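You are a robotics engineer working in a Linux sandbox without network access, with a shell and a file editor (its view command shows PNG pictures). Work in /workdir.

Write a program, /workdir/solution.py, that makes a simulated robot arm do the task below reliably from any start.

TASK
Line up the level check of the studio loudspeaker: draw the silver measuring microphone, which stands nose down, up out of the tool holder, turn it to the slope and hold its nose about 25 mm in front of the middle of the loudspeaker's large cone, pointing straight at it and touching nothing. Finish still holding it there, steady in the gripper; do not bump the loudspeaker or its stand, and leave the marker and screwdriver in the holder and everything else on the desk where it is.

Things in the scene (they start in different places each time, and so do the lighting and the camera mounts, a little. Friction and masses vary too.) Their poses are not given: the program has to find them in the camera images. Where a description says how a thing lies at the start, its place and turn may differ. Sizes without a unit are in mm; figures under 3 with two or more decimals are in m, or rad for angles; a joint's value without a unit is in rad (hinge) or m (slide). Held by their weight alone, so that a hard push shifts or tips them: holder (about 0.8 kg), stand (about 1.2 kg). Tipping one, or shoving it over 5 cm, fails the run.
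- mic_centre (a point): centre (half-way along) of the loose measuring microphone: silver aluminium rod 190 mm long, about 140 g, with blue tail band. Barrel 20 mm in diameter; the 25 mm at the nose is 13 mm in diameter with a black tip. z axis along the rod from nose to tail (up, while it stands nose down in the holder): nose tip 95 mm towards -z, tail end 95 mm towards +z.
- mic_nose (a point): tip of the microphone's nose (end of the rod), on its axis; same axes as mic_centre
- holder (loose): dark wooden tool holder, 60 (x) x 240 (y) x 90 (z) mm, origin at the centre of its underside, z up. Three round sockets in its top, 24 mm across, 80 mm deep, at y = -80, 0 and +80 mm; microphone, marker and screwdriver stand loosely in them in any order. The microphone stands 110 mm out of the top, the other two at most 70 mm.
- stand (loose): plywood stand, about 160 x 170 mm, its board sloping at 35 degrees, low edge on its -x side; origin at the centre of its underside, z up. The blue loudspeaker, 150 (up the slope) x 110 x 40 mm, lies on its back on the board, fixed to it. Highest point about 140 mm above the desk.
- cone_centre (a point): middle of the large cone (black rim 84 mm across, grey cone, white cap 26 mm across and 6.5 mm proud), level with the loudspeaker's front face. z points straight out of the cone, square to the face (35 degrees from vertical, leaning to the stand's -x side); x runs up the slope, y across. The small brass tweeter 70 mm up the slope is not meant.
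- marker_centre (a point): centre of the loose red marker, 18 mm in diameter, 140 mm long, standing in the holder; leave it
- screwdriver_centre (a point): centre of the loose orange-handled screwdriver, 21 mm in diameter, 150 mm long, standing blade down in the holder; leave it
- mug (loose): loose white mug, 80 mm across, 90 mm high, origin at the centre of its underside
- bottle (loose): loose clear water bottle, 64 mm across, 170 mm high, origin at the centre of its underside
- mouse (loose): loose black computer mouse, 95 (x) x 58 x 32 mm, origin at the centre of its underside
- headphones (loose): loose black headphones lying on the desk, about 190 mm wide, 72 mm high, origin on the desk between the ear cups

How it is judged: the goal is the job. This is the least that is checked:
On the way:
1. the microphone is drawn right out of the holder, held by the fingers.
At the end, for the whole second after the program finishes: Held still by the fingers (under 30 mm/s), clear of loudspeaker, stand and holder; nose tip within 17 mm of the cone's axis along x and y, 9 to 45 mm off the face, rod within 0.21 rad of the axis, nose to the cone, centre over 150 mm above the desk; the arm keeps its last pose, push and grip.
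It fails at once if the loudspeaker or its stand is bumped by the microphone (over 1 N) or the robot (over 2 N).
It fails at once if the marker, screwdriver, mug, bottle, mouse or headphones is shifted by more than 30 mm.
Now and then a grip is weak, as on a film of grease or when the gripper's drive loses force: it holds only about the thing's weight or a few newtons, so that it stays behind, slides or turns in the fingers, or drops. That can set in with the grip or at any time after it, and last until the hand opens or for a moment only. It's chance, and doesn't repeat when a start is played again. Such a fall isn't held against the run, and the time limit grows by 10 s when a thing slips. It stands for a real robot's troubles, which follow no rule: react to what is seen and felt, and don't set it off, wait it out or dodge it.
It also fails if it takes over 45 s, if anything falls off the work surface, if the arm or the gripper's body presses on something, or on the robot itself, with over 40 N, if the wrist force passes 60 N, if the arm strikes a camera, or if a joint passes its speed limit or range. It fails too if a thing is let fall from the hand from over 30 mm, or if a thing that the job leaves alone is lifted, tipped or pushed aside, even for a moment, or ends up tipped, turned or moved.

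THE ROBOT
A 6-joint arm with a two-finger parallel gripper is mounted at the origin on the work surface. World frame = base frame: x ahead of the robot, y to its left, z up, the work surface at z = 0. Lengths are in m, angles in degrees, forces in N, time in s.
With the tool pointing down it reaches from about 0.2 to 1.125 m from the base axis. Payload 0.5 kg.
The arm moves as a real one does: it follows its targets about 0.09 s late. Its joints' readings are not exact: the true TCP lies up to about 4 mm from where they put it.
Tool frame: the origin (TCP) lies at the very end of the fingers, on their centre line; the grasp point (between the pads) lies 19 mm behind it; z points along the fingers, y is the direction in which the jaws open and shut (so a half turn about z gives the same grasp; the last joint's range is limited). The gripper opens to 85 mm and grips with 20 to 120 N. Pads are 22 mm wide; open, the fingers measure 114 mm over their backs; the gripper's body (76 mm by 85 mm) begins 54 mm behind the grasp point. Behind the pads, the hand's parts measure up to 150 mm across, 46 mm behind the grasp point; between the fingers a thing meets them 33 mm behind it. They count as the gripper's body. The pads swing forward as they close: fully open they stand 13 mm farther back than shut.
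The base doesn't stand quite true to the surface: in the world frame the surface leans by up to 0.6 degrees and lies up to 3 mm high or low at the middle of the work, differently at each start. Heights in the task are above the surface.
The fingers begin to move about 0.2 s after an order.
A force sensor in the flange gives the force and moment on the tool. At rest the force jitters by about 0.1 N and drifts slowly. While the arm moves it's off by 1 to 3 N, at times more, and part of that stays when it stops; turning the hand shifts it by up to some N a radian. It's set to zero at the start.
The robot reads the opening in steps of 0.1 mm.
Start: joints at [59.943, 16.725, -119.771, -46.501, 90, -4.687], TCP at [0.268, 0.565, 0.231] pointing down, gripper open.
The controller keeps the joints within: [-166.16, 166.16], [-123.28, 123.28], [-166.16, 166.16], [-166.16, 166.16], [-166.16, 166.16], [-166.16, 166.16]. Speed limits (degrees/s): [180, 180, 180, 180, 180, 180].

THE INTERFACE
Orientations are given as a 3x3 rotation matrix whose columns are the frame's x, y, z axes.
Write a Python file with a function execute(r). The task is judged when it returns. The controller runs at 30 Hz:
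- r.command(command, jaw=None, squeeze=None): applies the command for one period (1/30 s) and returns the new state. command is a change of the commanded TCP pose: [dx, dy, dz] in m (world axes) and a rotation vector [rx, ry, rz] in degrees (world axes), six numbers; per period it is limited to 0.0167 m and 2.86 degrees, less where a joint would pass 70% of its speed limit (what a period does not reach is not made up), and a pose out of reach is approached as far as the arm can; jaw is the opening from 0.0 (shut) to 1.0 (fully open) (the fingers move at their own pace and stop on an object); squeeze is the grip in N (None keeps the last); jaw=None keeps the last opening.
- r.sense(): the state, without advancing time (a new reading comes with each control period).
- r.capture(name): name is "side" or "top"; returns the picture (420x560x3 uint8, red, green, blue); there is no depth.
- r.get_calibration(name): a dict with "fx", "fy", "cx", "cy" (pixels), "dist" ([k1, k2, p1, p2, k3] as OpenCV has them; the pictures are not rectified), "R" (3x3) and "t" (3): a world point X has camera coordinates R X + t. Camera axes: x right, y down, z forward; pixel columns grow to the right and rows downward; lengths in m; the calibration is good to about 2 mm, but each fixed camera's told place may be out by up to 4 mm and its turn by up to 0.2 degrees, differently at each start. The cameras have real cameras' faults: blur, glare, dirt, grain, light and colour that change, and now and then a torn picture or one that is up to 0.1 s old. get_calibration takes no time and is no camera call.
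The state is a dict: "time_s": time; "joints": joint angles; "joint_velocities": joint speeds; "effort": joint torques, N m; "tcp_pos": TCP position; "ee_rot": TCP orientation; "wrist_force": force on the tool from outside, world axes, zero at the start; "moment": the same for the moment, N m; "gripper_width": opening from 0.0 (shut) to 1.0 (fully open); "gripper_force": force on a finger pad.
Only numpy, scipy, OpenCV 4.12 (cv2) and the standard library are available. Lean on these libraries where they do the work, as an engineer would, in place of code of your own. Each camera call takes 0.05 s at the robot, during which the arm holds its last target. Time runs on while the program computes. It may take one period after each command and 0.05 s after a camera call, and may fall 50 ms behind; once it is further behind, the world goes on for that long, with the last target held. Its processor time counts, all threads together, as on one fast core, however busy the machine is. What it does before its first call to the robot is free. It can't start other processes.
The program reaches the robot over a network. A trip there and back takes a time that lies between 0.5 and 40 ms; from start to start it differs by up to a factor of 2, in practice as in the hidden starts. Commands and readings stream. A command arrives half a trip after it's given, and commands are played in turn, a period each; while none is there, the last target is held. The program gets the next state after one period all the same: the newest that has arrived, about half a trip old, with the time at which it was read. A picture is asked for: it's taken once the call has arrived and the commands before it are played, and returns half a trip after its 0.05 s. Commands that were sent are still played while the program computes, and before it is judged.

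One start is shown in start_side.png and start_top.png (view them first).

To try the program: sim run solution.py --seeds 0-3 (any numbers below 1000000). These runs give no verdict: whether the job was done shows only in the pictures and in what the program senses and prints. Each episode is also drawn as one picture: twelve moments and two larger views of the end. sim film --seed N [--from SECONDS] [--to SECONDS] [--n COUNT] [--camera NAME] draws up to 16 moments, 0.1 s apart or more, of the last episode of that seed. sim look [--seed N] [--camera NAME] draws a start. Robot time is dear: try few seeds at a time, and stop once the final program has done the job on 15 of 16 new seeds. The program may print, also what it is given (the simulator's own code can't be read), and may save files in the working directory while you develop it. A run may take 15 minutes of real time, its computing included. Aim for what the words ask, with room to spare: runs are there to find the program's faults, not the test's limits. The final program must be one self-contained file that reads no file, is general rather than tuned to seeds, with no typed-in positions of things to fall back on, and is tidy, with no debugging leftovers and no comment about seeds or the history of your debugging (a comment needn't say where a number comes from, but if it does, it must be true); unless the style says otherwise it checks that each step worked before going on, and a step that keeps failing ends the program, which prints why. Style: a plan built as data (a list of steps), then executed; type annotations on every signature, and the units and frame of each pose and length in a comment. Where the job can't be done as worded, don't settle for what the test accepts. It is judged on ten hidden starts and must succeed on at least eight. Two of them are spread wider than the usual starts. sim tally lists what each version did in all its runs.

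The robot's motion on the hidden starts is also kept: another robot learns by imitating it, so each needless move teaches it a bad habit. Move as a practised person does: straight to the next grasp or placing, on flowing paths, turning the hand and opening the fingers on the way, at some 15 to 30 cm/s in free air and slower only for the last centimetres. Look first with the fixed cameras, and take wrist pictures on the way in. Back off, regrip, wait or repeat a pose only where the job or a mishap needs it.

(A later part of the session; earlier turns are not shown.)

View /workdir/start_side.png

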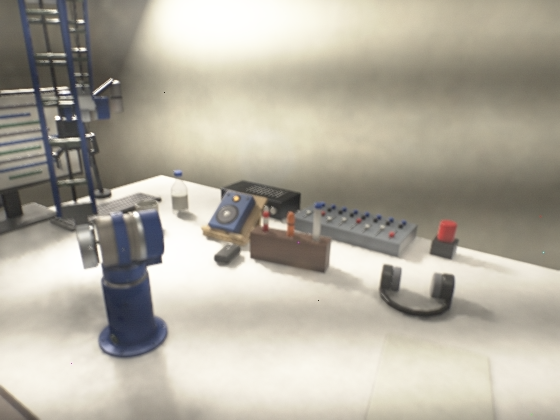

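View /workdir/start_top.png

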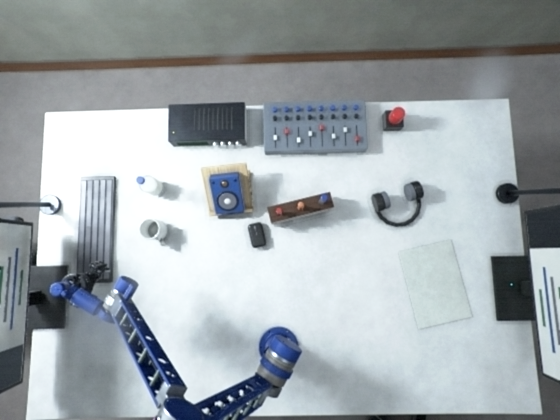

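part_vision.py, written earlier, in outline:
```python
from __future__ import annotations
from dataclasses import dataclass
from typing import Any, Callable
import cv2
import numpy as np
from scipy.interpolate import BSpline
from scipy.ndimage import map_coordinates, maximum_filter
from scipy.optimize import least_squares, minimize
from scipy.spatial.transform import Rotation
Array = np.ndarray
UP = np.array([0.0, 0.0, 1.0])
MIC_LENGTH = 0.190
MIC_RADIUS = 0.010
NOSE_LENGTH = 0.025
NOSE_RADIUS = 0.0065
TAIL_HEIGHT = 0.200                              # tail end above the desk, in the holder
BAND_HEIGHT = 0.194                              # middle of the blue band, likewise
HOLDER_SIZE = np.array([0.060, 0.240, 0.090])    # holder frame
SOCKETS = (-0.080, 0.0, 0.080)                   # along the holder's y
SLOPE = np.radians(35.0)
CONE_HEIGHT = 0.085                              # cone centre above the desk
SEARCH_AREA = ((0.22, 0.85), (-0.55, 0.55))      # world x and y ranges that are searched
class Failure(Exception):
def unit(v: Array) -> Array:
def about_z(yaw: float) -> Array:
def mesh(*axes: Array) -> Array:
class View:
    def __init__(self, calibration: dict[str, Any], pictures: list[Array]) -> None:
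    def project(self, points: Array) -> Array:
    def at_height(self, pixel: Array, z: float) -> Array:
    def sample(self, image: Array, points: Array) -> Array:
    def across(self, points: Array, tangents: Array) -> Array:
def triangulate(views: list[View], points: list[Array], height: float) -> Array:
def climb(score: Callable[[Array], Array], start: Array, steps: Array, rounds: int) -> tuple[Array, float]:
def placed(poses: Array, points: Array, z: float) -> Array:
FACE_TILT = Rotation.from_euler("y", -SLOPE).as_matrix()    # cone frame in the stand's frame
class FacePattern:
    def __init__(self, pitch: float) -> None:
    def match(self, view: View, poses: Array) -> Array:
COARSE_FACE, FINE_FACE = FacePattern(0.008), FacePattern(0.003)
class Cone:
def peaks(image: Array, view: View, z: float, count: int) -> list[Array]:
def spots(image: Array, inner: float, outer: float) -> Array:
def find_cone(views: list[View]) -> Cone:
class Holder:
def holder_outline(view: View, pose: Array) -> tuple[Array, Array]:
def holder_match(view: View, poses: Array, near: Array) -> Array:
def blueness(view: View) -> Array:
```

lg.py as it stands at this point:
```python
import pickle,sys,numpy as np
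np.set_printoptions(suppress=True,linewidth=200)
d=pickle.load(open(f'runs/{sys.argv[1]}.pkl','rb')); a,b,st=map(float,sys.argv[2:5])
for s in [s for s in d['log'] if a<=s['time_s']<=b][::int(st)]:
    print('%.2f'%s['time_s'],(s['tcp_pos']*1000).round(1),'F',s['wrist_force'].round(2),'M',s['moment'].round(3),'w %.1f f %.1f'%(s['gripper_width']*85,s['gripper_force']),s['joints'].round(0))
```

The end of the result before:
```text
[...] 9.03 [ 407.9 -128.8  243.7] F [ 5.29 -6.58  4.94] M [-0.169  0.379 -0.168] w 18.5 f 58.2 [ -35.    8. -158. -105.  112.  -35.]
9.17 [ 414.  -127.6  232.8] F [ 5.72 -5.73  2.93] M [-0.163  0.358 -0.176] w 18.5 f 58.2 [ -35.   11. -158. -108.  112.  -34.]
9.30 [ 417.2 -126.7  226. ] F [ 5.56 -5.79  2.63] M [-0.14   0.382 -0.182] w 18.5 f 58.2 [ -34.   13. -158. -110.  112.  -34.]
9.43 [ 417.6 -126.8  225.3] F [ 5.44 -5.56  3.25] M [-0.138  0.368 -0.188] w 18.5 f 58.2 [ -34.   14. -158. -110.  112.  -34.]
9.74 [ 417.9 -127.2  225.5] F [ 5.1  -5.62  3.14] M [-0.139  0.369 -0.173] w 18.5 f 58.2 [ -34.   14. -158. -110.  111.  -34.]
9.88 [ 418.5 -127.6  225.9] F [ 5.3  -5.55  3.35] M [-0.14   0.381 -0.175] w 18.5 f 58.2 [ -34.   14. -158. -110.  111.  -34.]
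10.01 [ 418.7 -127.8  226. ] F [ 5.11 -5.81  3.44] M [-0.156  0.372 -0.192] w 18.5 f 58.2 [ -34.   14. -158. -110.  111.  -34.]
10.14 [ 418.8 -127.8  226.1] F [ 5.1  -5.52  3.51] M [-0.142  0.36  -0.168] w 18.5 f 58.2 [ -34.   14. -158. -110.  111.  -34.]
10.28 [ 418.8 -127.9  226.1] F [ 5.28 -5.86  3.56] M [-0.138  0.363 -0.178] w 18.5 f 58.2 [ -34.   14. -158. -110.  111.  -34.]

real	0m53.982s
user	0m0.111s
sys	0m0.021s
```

View /workdir/pics/film_19_0.png

```bash
cd /workdir; cat > v3.py <<'E'
import pickle,sys
from part_vision import *
rows=[]
for k in sys.argv[1:]:
    d=pickle.load(open(f'runs/{k}.pkl','rb')); T=[]
    for n,p,st,i in d['pics'][6:12]:
        v=View(d['cal'][n],[p]); u=v.project(st['tcp_pos']+st['ee_rot'][:,2]*.06).astype(int)
        im=cv2.getRectSubPix(p,(110,130),tuple(map(float,u)))[...,::-1]
        T.append(cv2.resize(im,None,fx=3,fy=3,interpolation=cv2.INTER_CUBIC))
    rows.append(np.hstack(T))
cv2.imwrite('z.png',np.vstack(rows))
E
python3 v3.py r0 r1 r2 r3; python3 lg.py r1 5.4 8 2;  python3 lg.py r2 4.2 6.5 2; for i in 1 2 3; do python3 lg.py r$i 0 20 1 | tail -1; done
```

View /workdir/z.png

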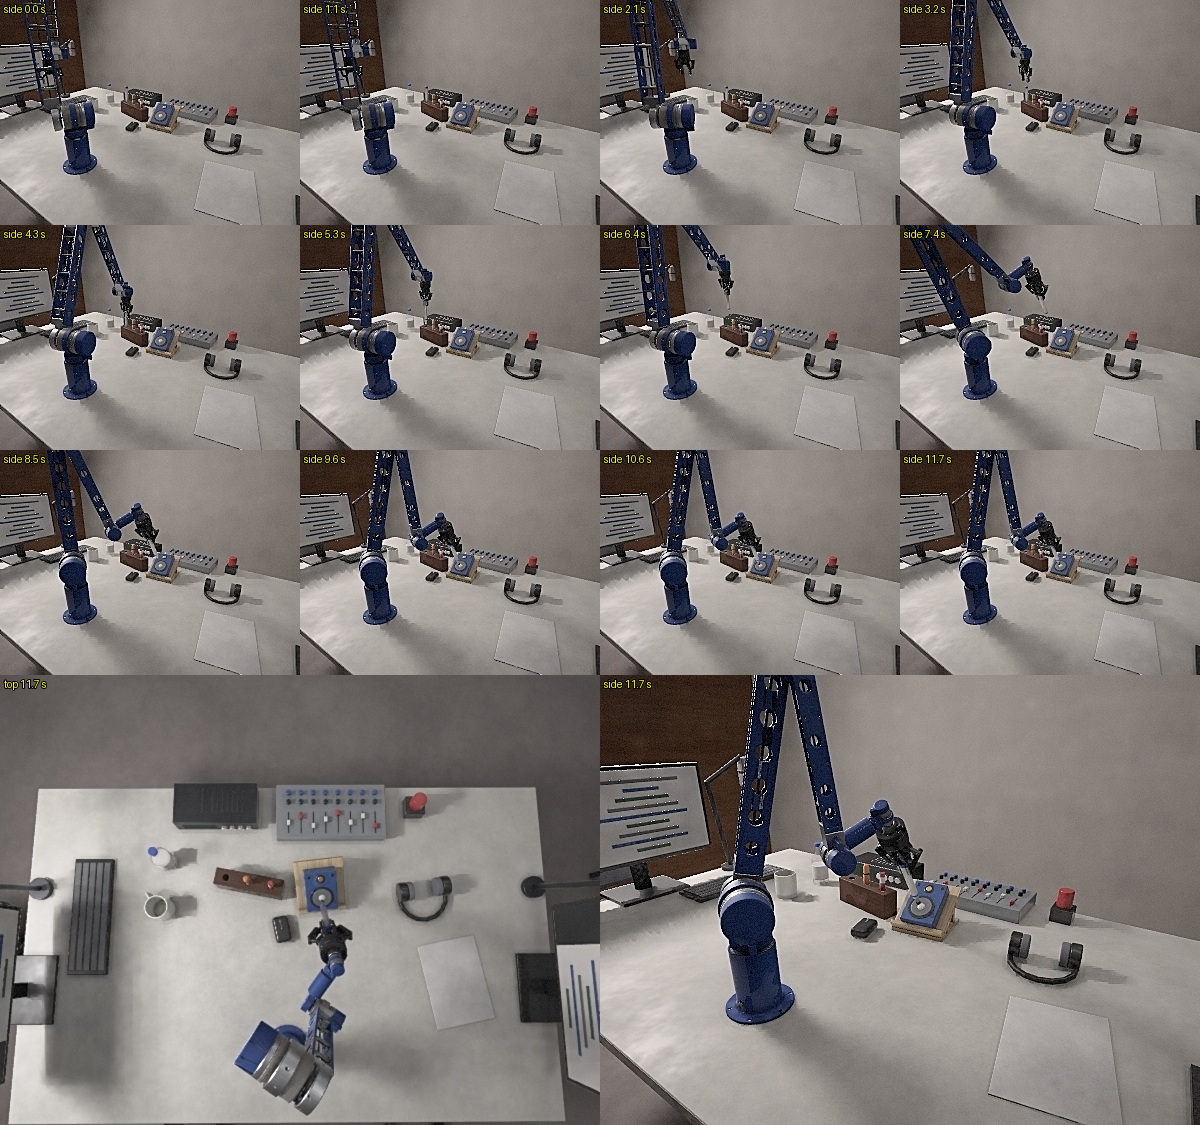

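```text
5.42 [ 604.5 -230.8  172.5] F [-5.02 -1.16 -0.88] M [-0.025  0.036 -0.016] w 51.0 f 0.0 [ -25.   24. -120.  -54.   90.  -39.]
5.49 [ 604.3 -230.7  167.7] F [-4.54 -0.68 -0.15] M [-0.02   0.037 -0.002] w 51.0 f 0.0 [ -25.   24. -120.  -54.   90.  -39.]
5.56 [ 604.2 -230.7  163.8] F [-3.84 -0.87  0.36] M [ 0.008  0.02  -0.019] w 51.0 f 0.0 [ -25.   25. -120.  -55.   90.  -39.]
5.62 [ 604.1 -230.7  160.9] F [-5.45 -0.5   0.03] M [-0.013  0.025 -0.024] w 51.0 f 0.0 [ -25.   25. -120.  -55.   90.  -39.]
5.69 [ 604.  -230.7  158.9] F [-5.07 -0.88 -0.19] M [-0.01   0.024 -0.012] w 51.0 f 0.0 [ -25.   25. -120.  -55.   90.  -39.]
5.76 [ 604.  -230.7  157.8] F [-5.   -0.69  0.05] M [-0.012  0.016 -0.036] w 51.0 f 0.0 [ -25.   25. -120.  -55.   90.  -39.]
5.83 [ 604.  -230.7  157.6] F [-4.82 -1.22  0.38] M [ 0.005  0.023 -0.023] w 51.0 f 0.0 [ -25.   25. -120.  -56.   90.  -39.]
5.89 [ 604.  -230.8  157.6] F [-5.08 -0.95  0.12] M [-0.005  0.033 -0.043] w 51.0 f 0.0 [ -25.   25. -120.  -56.   90.  -39.]
5.96 [ 604.  -230.8  157.6] F [-4.98 -0.92  0.33] M [-0.003  0.024 -0.016] w 51.0 f 0.0 [ -25.   25. -120.  -56.   90.  -39.]
6.03 [ 604.  -230.8  157.7] F [-5.11 -1.03  0.14] M [-0.005  0.039 -0.029] w 51.0 f 0.0 [ -25.   25. -120.  -56.   90.  -39.]
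6.09 [ 604.  -230.8  157.7] F [-4.93 -0.84  0.22] M [-0.012  0.01  -0.017] w 46.3 f 0.0 [ -25.   25. -120.  -56.   90.  -39.]
6.16 [ 604.  -230.8  157.6] F [-4.77 -0.99  0.18] M [-0.003  0.027 -0.01 ] w 36.5 f 0.0 [ -25.   25. -120.  -56.   90.  -39.]
6.22 [ 604.  -230.8  157.7] F [-5.67 -3.05  1.39] M [-0.257  0.078 -0.017] w 26.6 f 0.1 [ -25.   25. -120.  -56.   90.  -39.]
6.29 [ 604.3 -231.3  158. ] F [-3.5  -2.48  0.7 ] M [-0.11  -0.043  0.009] w 18.5 f 58.3 [ -25.   25. -120.  -56.   90.  -39.]
6.36 [ 604.1 -231.2  157.8] F [-5.03 -1.19  0.28] M [-0.229 -0.045 -0.011] w 18.5 f 58.6 [ -25.   25. -120.  -56.   90.  -39.]
6.42 [ 604.1 -231.2  157.8] F [-4.74 -1.01  0.73] M [-0.17  -0.045 -0.03 ] w 18.5 f 58.6 [ -25.   25. -120.  -56.   90.  -39.]
6.49 [ 604.1 -231.2  157.8] F [-4.93 -1.33  0.43] M [-0.136 -0.037 -0.004] w 18.5 f 58.6 [ -25.   25. -120.  -56.   90.  -39.]
6.56 [ 604.1 -231.2  157.8] F [-4.69 -1.45  0.57] M [-0.164 -0.032 -0.004] w 18.5 f 58.6 [ -25.   25. -120.  -56.   90.  -39.]
6.62 [ 604.1 -231.2  157.8] F [-4.69 -0.97  0.68] M [-0.156 -0.029 -0.03 ] w 18.5 f 58.6 [ -25.   25. -120.  -56.   90.  -39.]
6.69 [ 604.1 -231.2  157.8] F [-4.76 -1.12  0.8 ] M [-0.147 -0.019 -0.029] w 18.5 f 58.6 [ -25.   25. -120.  -56.   90.  -39.]
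6.76 [ 604.1 -231.2  157.8] F [-4.84 -1.1   0.69] M [-0.156 -0.036 -0.022] w 18.5 f 58.6 [ -25.   25. -120.  -56.   90.  -39.]
6.83 [ 602.8 -230.7  158. ] F [-1.69 -4.09 -3.82] M [-0.902 -0.855 -0.025] w 18.5 f 59.0 [ -25.   25. -120.  -55.   90.  -39.]
6.89 [ 599.  -228.7  162.3] F [-4.23 -1.66 -4.55] M [-0.063 -0.147 -0.027] w 18.5 f 58.4 [ -25.   24. -120.  -53.   90.  -39.]
6.96 [ 597.6 -228.   174.9] F [-6.43  0.13 -2.96] M [-0.091 -0.124 -0.022] w 18.5 f 58.4 [ -25.   23. -120.  -51.   90.  -39.]
7.03 [ 598.1 -228.2  192.8] F [-5.24 -0.83 -1.81] M [-0.029  0.003 -0.01 ] w 18.5 f 58.4 [ -25.   21. -119.  -49.   90.  -39.]
7.09 [ 598.9 -228.6  212.5] F [-5.05 -0.14 -1.5 ] M [-0.006  0.028 -0.013] w 18.5 f 58.3 [ -25.   20. -118.  -47.   90.  -39.]
7.16 [ 599.7 -229.   231.2] F [-5.88  1.52 -1.01] M [-0.013  0.023 -0.018] w 18.5 f 58.3 [ -25.   18. -117.  -44.   90.  -39.]
7.22 [ 600.4 -229.3  246.5] F [-5.23 -1.78 -1.93] M [-0.015  0.039 -0.016] w 18.5 f 58.3 [ -25.   17. -116.  -43.   90.  -39.]
7.29 [ 601.  -229.6  256.4] F [-4.84 -2.14 -0.52] M [-0.023  0.044 -0.023] w 18.5 f 58.3 [ -25.   16. -116.  -41.   90.  -39.]
7.36 [ 601.5 -229.8  260.4] F [-5.58 -1.2  -0.44] M [-0.017  0.02  -0.042] w 18.5 f 58.3 [ -25.   16. -116.  -41.   90.  -39.]
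7.58 [ 602.4 -230.3  263.4] F [-5.92 -4.06 -0.59] M [-0.323  0.144 -0.007] w 18.5 f 58.6 [ -25.   16. -115.  -41.   90.  -39.]
7.65 [ 602.8 -230.4  264.8] F [-4.93 -1.72 -1.78] M [-0.053  0.048 -0.032] w 18.7 f 45.4 [ -25.   16. -115.  -41.   90.  -39.]
7.72 [ 603.  -230.4  267. ] F [-4.65 -0.98 -1.45] M [-0.043  0.044 -0.02 ] w 19.2 f 19.0 [ -25.   16. -115.  -41.   90.  -39.]
7.78 [ 603.2 -229.9  270.7] F [-5.06 -1.96 -1.38] M [-0.022  0.038 -0.021] w 19.2 f 18.0 [ -25.   15. -115.  -41.   90.  -39.]
7.85 [ 603.1 -229.1  275.7] F [-5.72 -0.06 -2.22] M [-0.028  0.071 -0.025] w 19.2 f 17.9 [ -25.   15. -115.  -41.   90.  -39.]
7.92 [ 602.8 -228.   282.6] F [-6.03 -1.63 -1.45] M [-0.024  0.074 -0.02 ] w 19.2 f 17.9 [ -25.   14. -115.  -41.   91.  -38.]
7.98 [ 602.6 -226.7  291.5] F [-4.8  -1.17 -0.1 ] M [-0.061 -0.002 -0.036] w 19.2 f 17.8 [ -25.   13. -115.  -41.   91.  -38.]
4.22 [648.5 196.5 161.1] F [-2.18 -1.14  0.49] M [ 0.009 -0.02  -0.024] w 51.0 f 0.0 [  13.   27. -116.  -53.   90.   25.]
4.28 [648.5 196.6 161.1] F [-2.21 -1.32  0.75] M [-0.005 -0.022 -0.049] w 51.0 f 0.0 [  13.   27. -116.  -53.   90.   25.]
4.35 [648.5 196.6 161.1] F [-2.33 -1.35  0.59] M [-0.003 -0.001 -0.037] w 51.0 f 0.0 [  13.   27. -116.  -53.   90.   25.]
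4.42 [648.5 196.5 161.1] F [-1.9  -1.39  0.83] M [-0.004 -0.007 -0.02 ] w 47.5 f 0.0 [  13.   27. -116.  -53.   90.   25.]
4.48 [648.5 196.6 161.1] F [-2.22 -1.25  0.74] M [ 0.011 -0.012 -0.012] w 37.8 f 0.0 [  13.   27. -116.  -53.   90.   25.]
4.55 [648.5 196.6 161.1] F [-1.98 -1.25  0.62] M [-0.016 -0.017 -0.017] w 27.8 f 0.0 [  13.   27. -116.  -53.   90.   25.]
4.62 [648.7 196.3 161.3] F [-2.44 -2.48  4.5 ] M [-0.329  0.169 -0.032] w 18.5 f 59.8 [  13.   27. -116.  -53.   90.   25.]
4.68 [648.7 196.3 161.3] F [-2.56 -2.42  2.46] M [-0.182  0.085 -0.033] w 18.5 f 58.6 [  13.   27. -116.  -53.   90.   25.]
4.75 [648.8 196.3 161.3] F [-2.42 -2.11  2.27] M [-0.209  0.071 -0.028] w 18.5 f 58.6 [  13.   27. -116.  -53.   90.   25.]
4.82 [648.7 196.3 161.3] F [-2.27 -2.05  2.23] M [-0.196  0.084 -0.025] w 18.5 f 58.6 [  13.   27. -116.  -53.   90.   25.]
4.88 [648.7 196.3 161.3] F [-2.31 -2.15  2.31] M [-0.207  0.089 -0.026] w 18.5 f 58.6 [  13.   27. -116.  -53.   90.   25.]
4.95 [648.7 196.3 161.3] F [-2.34 -1.96  2.33] M [-0.205  0.052 -0.027] w 18.5 f 58.6 [  13.   27. -116.  -53.   90.   25.]
5.02 [648.7 196.3 161.3] F [-2.19 -1.68  3.55] M [-0.136  0.038 -0.039] w 18.5 f 58.7 [  13.   27. -116.  -53.   90.   25.]
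5.08 [648.7 196.3 161.3] F [-2.11 -1.99  3.64] M [-0.146  0.013 -0.029] w 18.5 f 58.7 [  13.   27. -116.  -53.   90.   25.]
5.15 [647.9 196.2 161.3] F [-0.23 -1.28 -0.21] M [ 0.108 -0.437 -0.038] w 18.5 f 58.4 [  13.   27. -116.  -53.   90.   25.]
5.22 [643.6 195.2 164.3] F [-1.59 -1.71 -5.08] M [ 0.062 -0.263 -0.036] w 18.5 f 58.5 [  13.   26. -116.  -52.   90.   25.]
5.28 [641.5 194.8 175.4] F [-1.87 -0.53 -4.04] M [ 0.172 -0.22  -0.039] w 18.5 f 58.5 [  13.   25. -116.  -50.   90.   25.]
5.35 [641.9 194.9 192.9] F [-2.61 -0.59 -3.44] M [ 0.017 -0.039 -0.035] w 18.5 f 58.6 [  13.   24. -115.  -47.   90.   25.]
5.42 [642.7 195.  212.5] F [-3.92  0.41 -1.99] M [ 0.014 -0.019 -0.031] w 18.5 f 58.7 [  13.   22. -114.  -45.   90.   25.]
5.48 [643.6 195.2 231.5] F [-3.31 -0.14 -1.7 ] M [ 0.035 -0.053 -0.039] w 18.5 f 58.7 [  13.   21. -113.  -43.   90.   25.]
5.55 [644.4 195.4 247.4] F [-3.32 -0.9  -0.47] M [ 0.013 -0.034 -0.022] w 18.5 f 58.7 [  13.   20. -112.  -41.   90.   25.]
5.62 [645.1 195.6 258.1] F [-2.51 -1.23 -0.01] M [ 0.005 -0.041 -0.028] w 18.5 f 58.7 [  13.   19. -112.  -40.   90.   25.]
5.68 [645.6 195.7 262.8] F [-1.76 -1.65 -1.32] M [ 0.03  -0.046 -0.027] w 18.5 f 58.7 [  13.   18. -112.  -40.   90.   25.]
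5.92 [646.7 196.2 266.6] F [-3.15 -1.74 -1.59] M [ 0.019 -0.034 -0.043] w 18.5 f 58.7 [  13.   18. -111.  -39.   90.   25.]
5.99 [647.  196.7 268.1] F [-2.44 -1.21 -2.21] M [-0.004 -0.026 -0.017] w 18.5 f 58.6 [  13.   18. -111.  -39.   90.   25.]
6.06 [647.2 197.1 270.1] F [-2.69 -1.51 -1.66] M [ 0.012 -0.023 -0.037] w 18.5 f 58.6 [  13.   18. -111.  -39.   90.   25.]
6.12 [647.1 197.3 273.5] F [-2.19 -1.21 -2.09] M [ 0.055 -0.038 -0.022] w 18.5 f 58.6 [  13.   18. -111.  -39.   90.   25.]
6.19 [646.8 196.7 278.3] F [-2.62 -1.35 -2.42] M [ 0.021 -0.011 -0.014] w 18.5 f 58.6 [  13.   17. -111.  -39.   90.   25.]
6.26 [646.4 195.8 285. ] F [-2.3  -2.85 -2.37] M [ 0.036  0.024 -0.032] w 18.5 f 58.6 [  13.   17. -111.  -39.   90.   25.]
6.33 [645.8 194.8 293.7] F [-1.55 -0.5  -1.71] M [ 0.051 -0.094 -0.024] w 18.5 f 58.6 [  13.   16. -111.  -39.   89.   25.]
6.39 [642.4 192.2 301.3] F [-2.19 -0.12 -3.07] M [ 0.095 -0.017 -0.041] w 18.5 f 58.6 [  13.   15. -112.  -39.   89.   25.]
6.46 [637.3 187.  307.5] F [-1.81 -0.02 -1.38] M [ 0.054  0.01  -0.03 ] w 18.5 f 58.6 [  12.   14. -112.  -39.   89.   24.]
12.60 [457.5 210.1 225.6] F [-8.63 -0.41 -3.61] M [ 0.051  0.569 -0.052] w 18.5 f 60.8 [  26.   18. -149. -109.   74.   25.]
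11.04 [ 402.  -218.6  227.4] F [-2.89 -1.15 -2.09] M [ 0.143  0.576 -0.026] w 18.5 f 58.7 [ -43.   16. -156. -113.  107.  -25.]
12.48 [398.  173.7 225.6] F [-0.38 -1.95 -1.32] M [ 0.09   0.59  -0.028] w 18.5 f 58.6 [  27.   15. -157. -111.   70.   32.]
```

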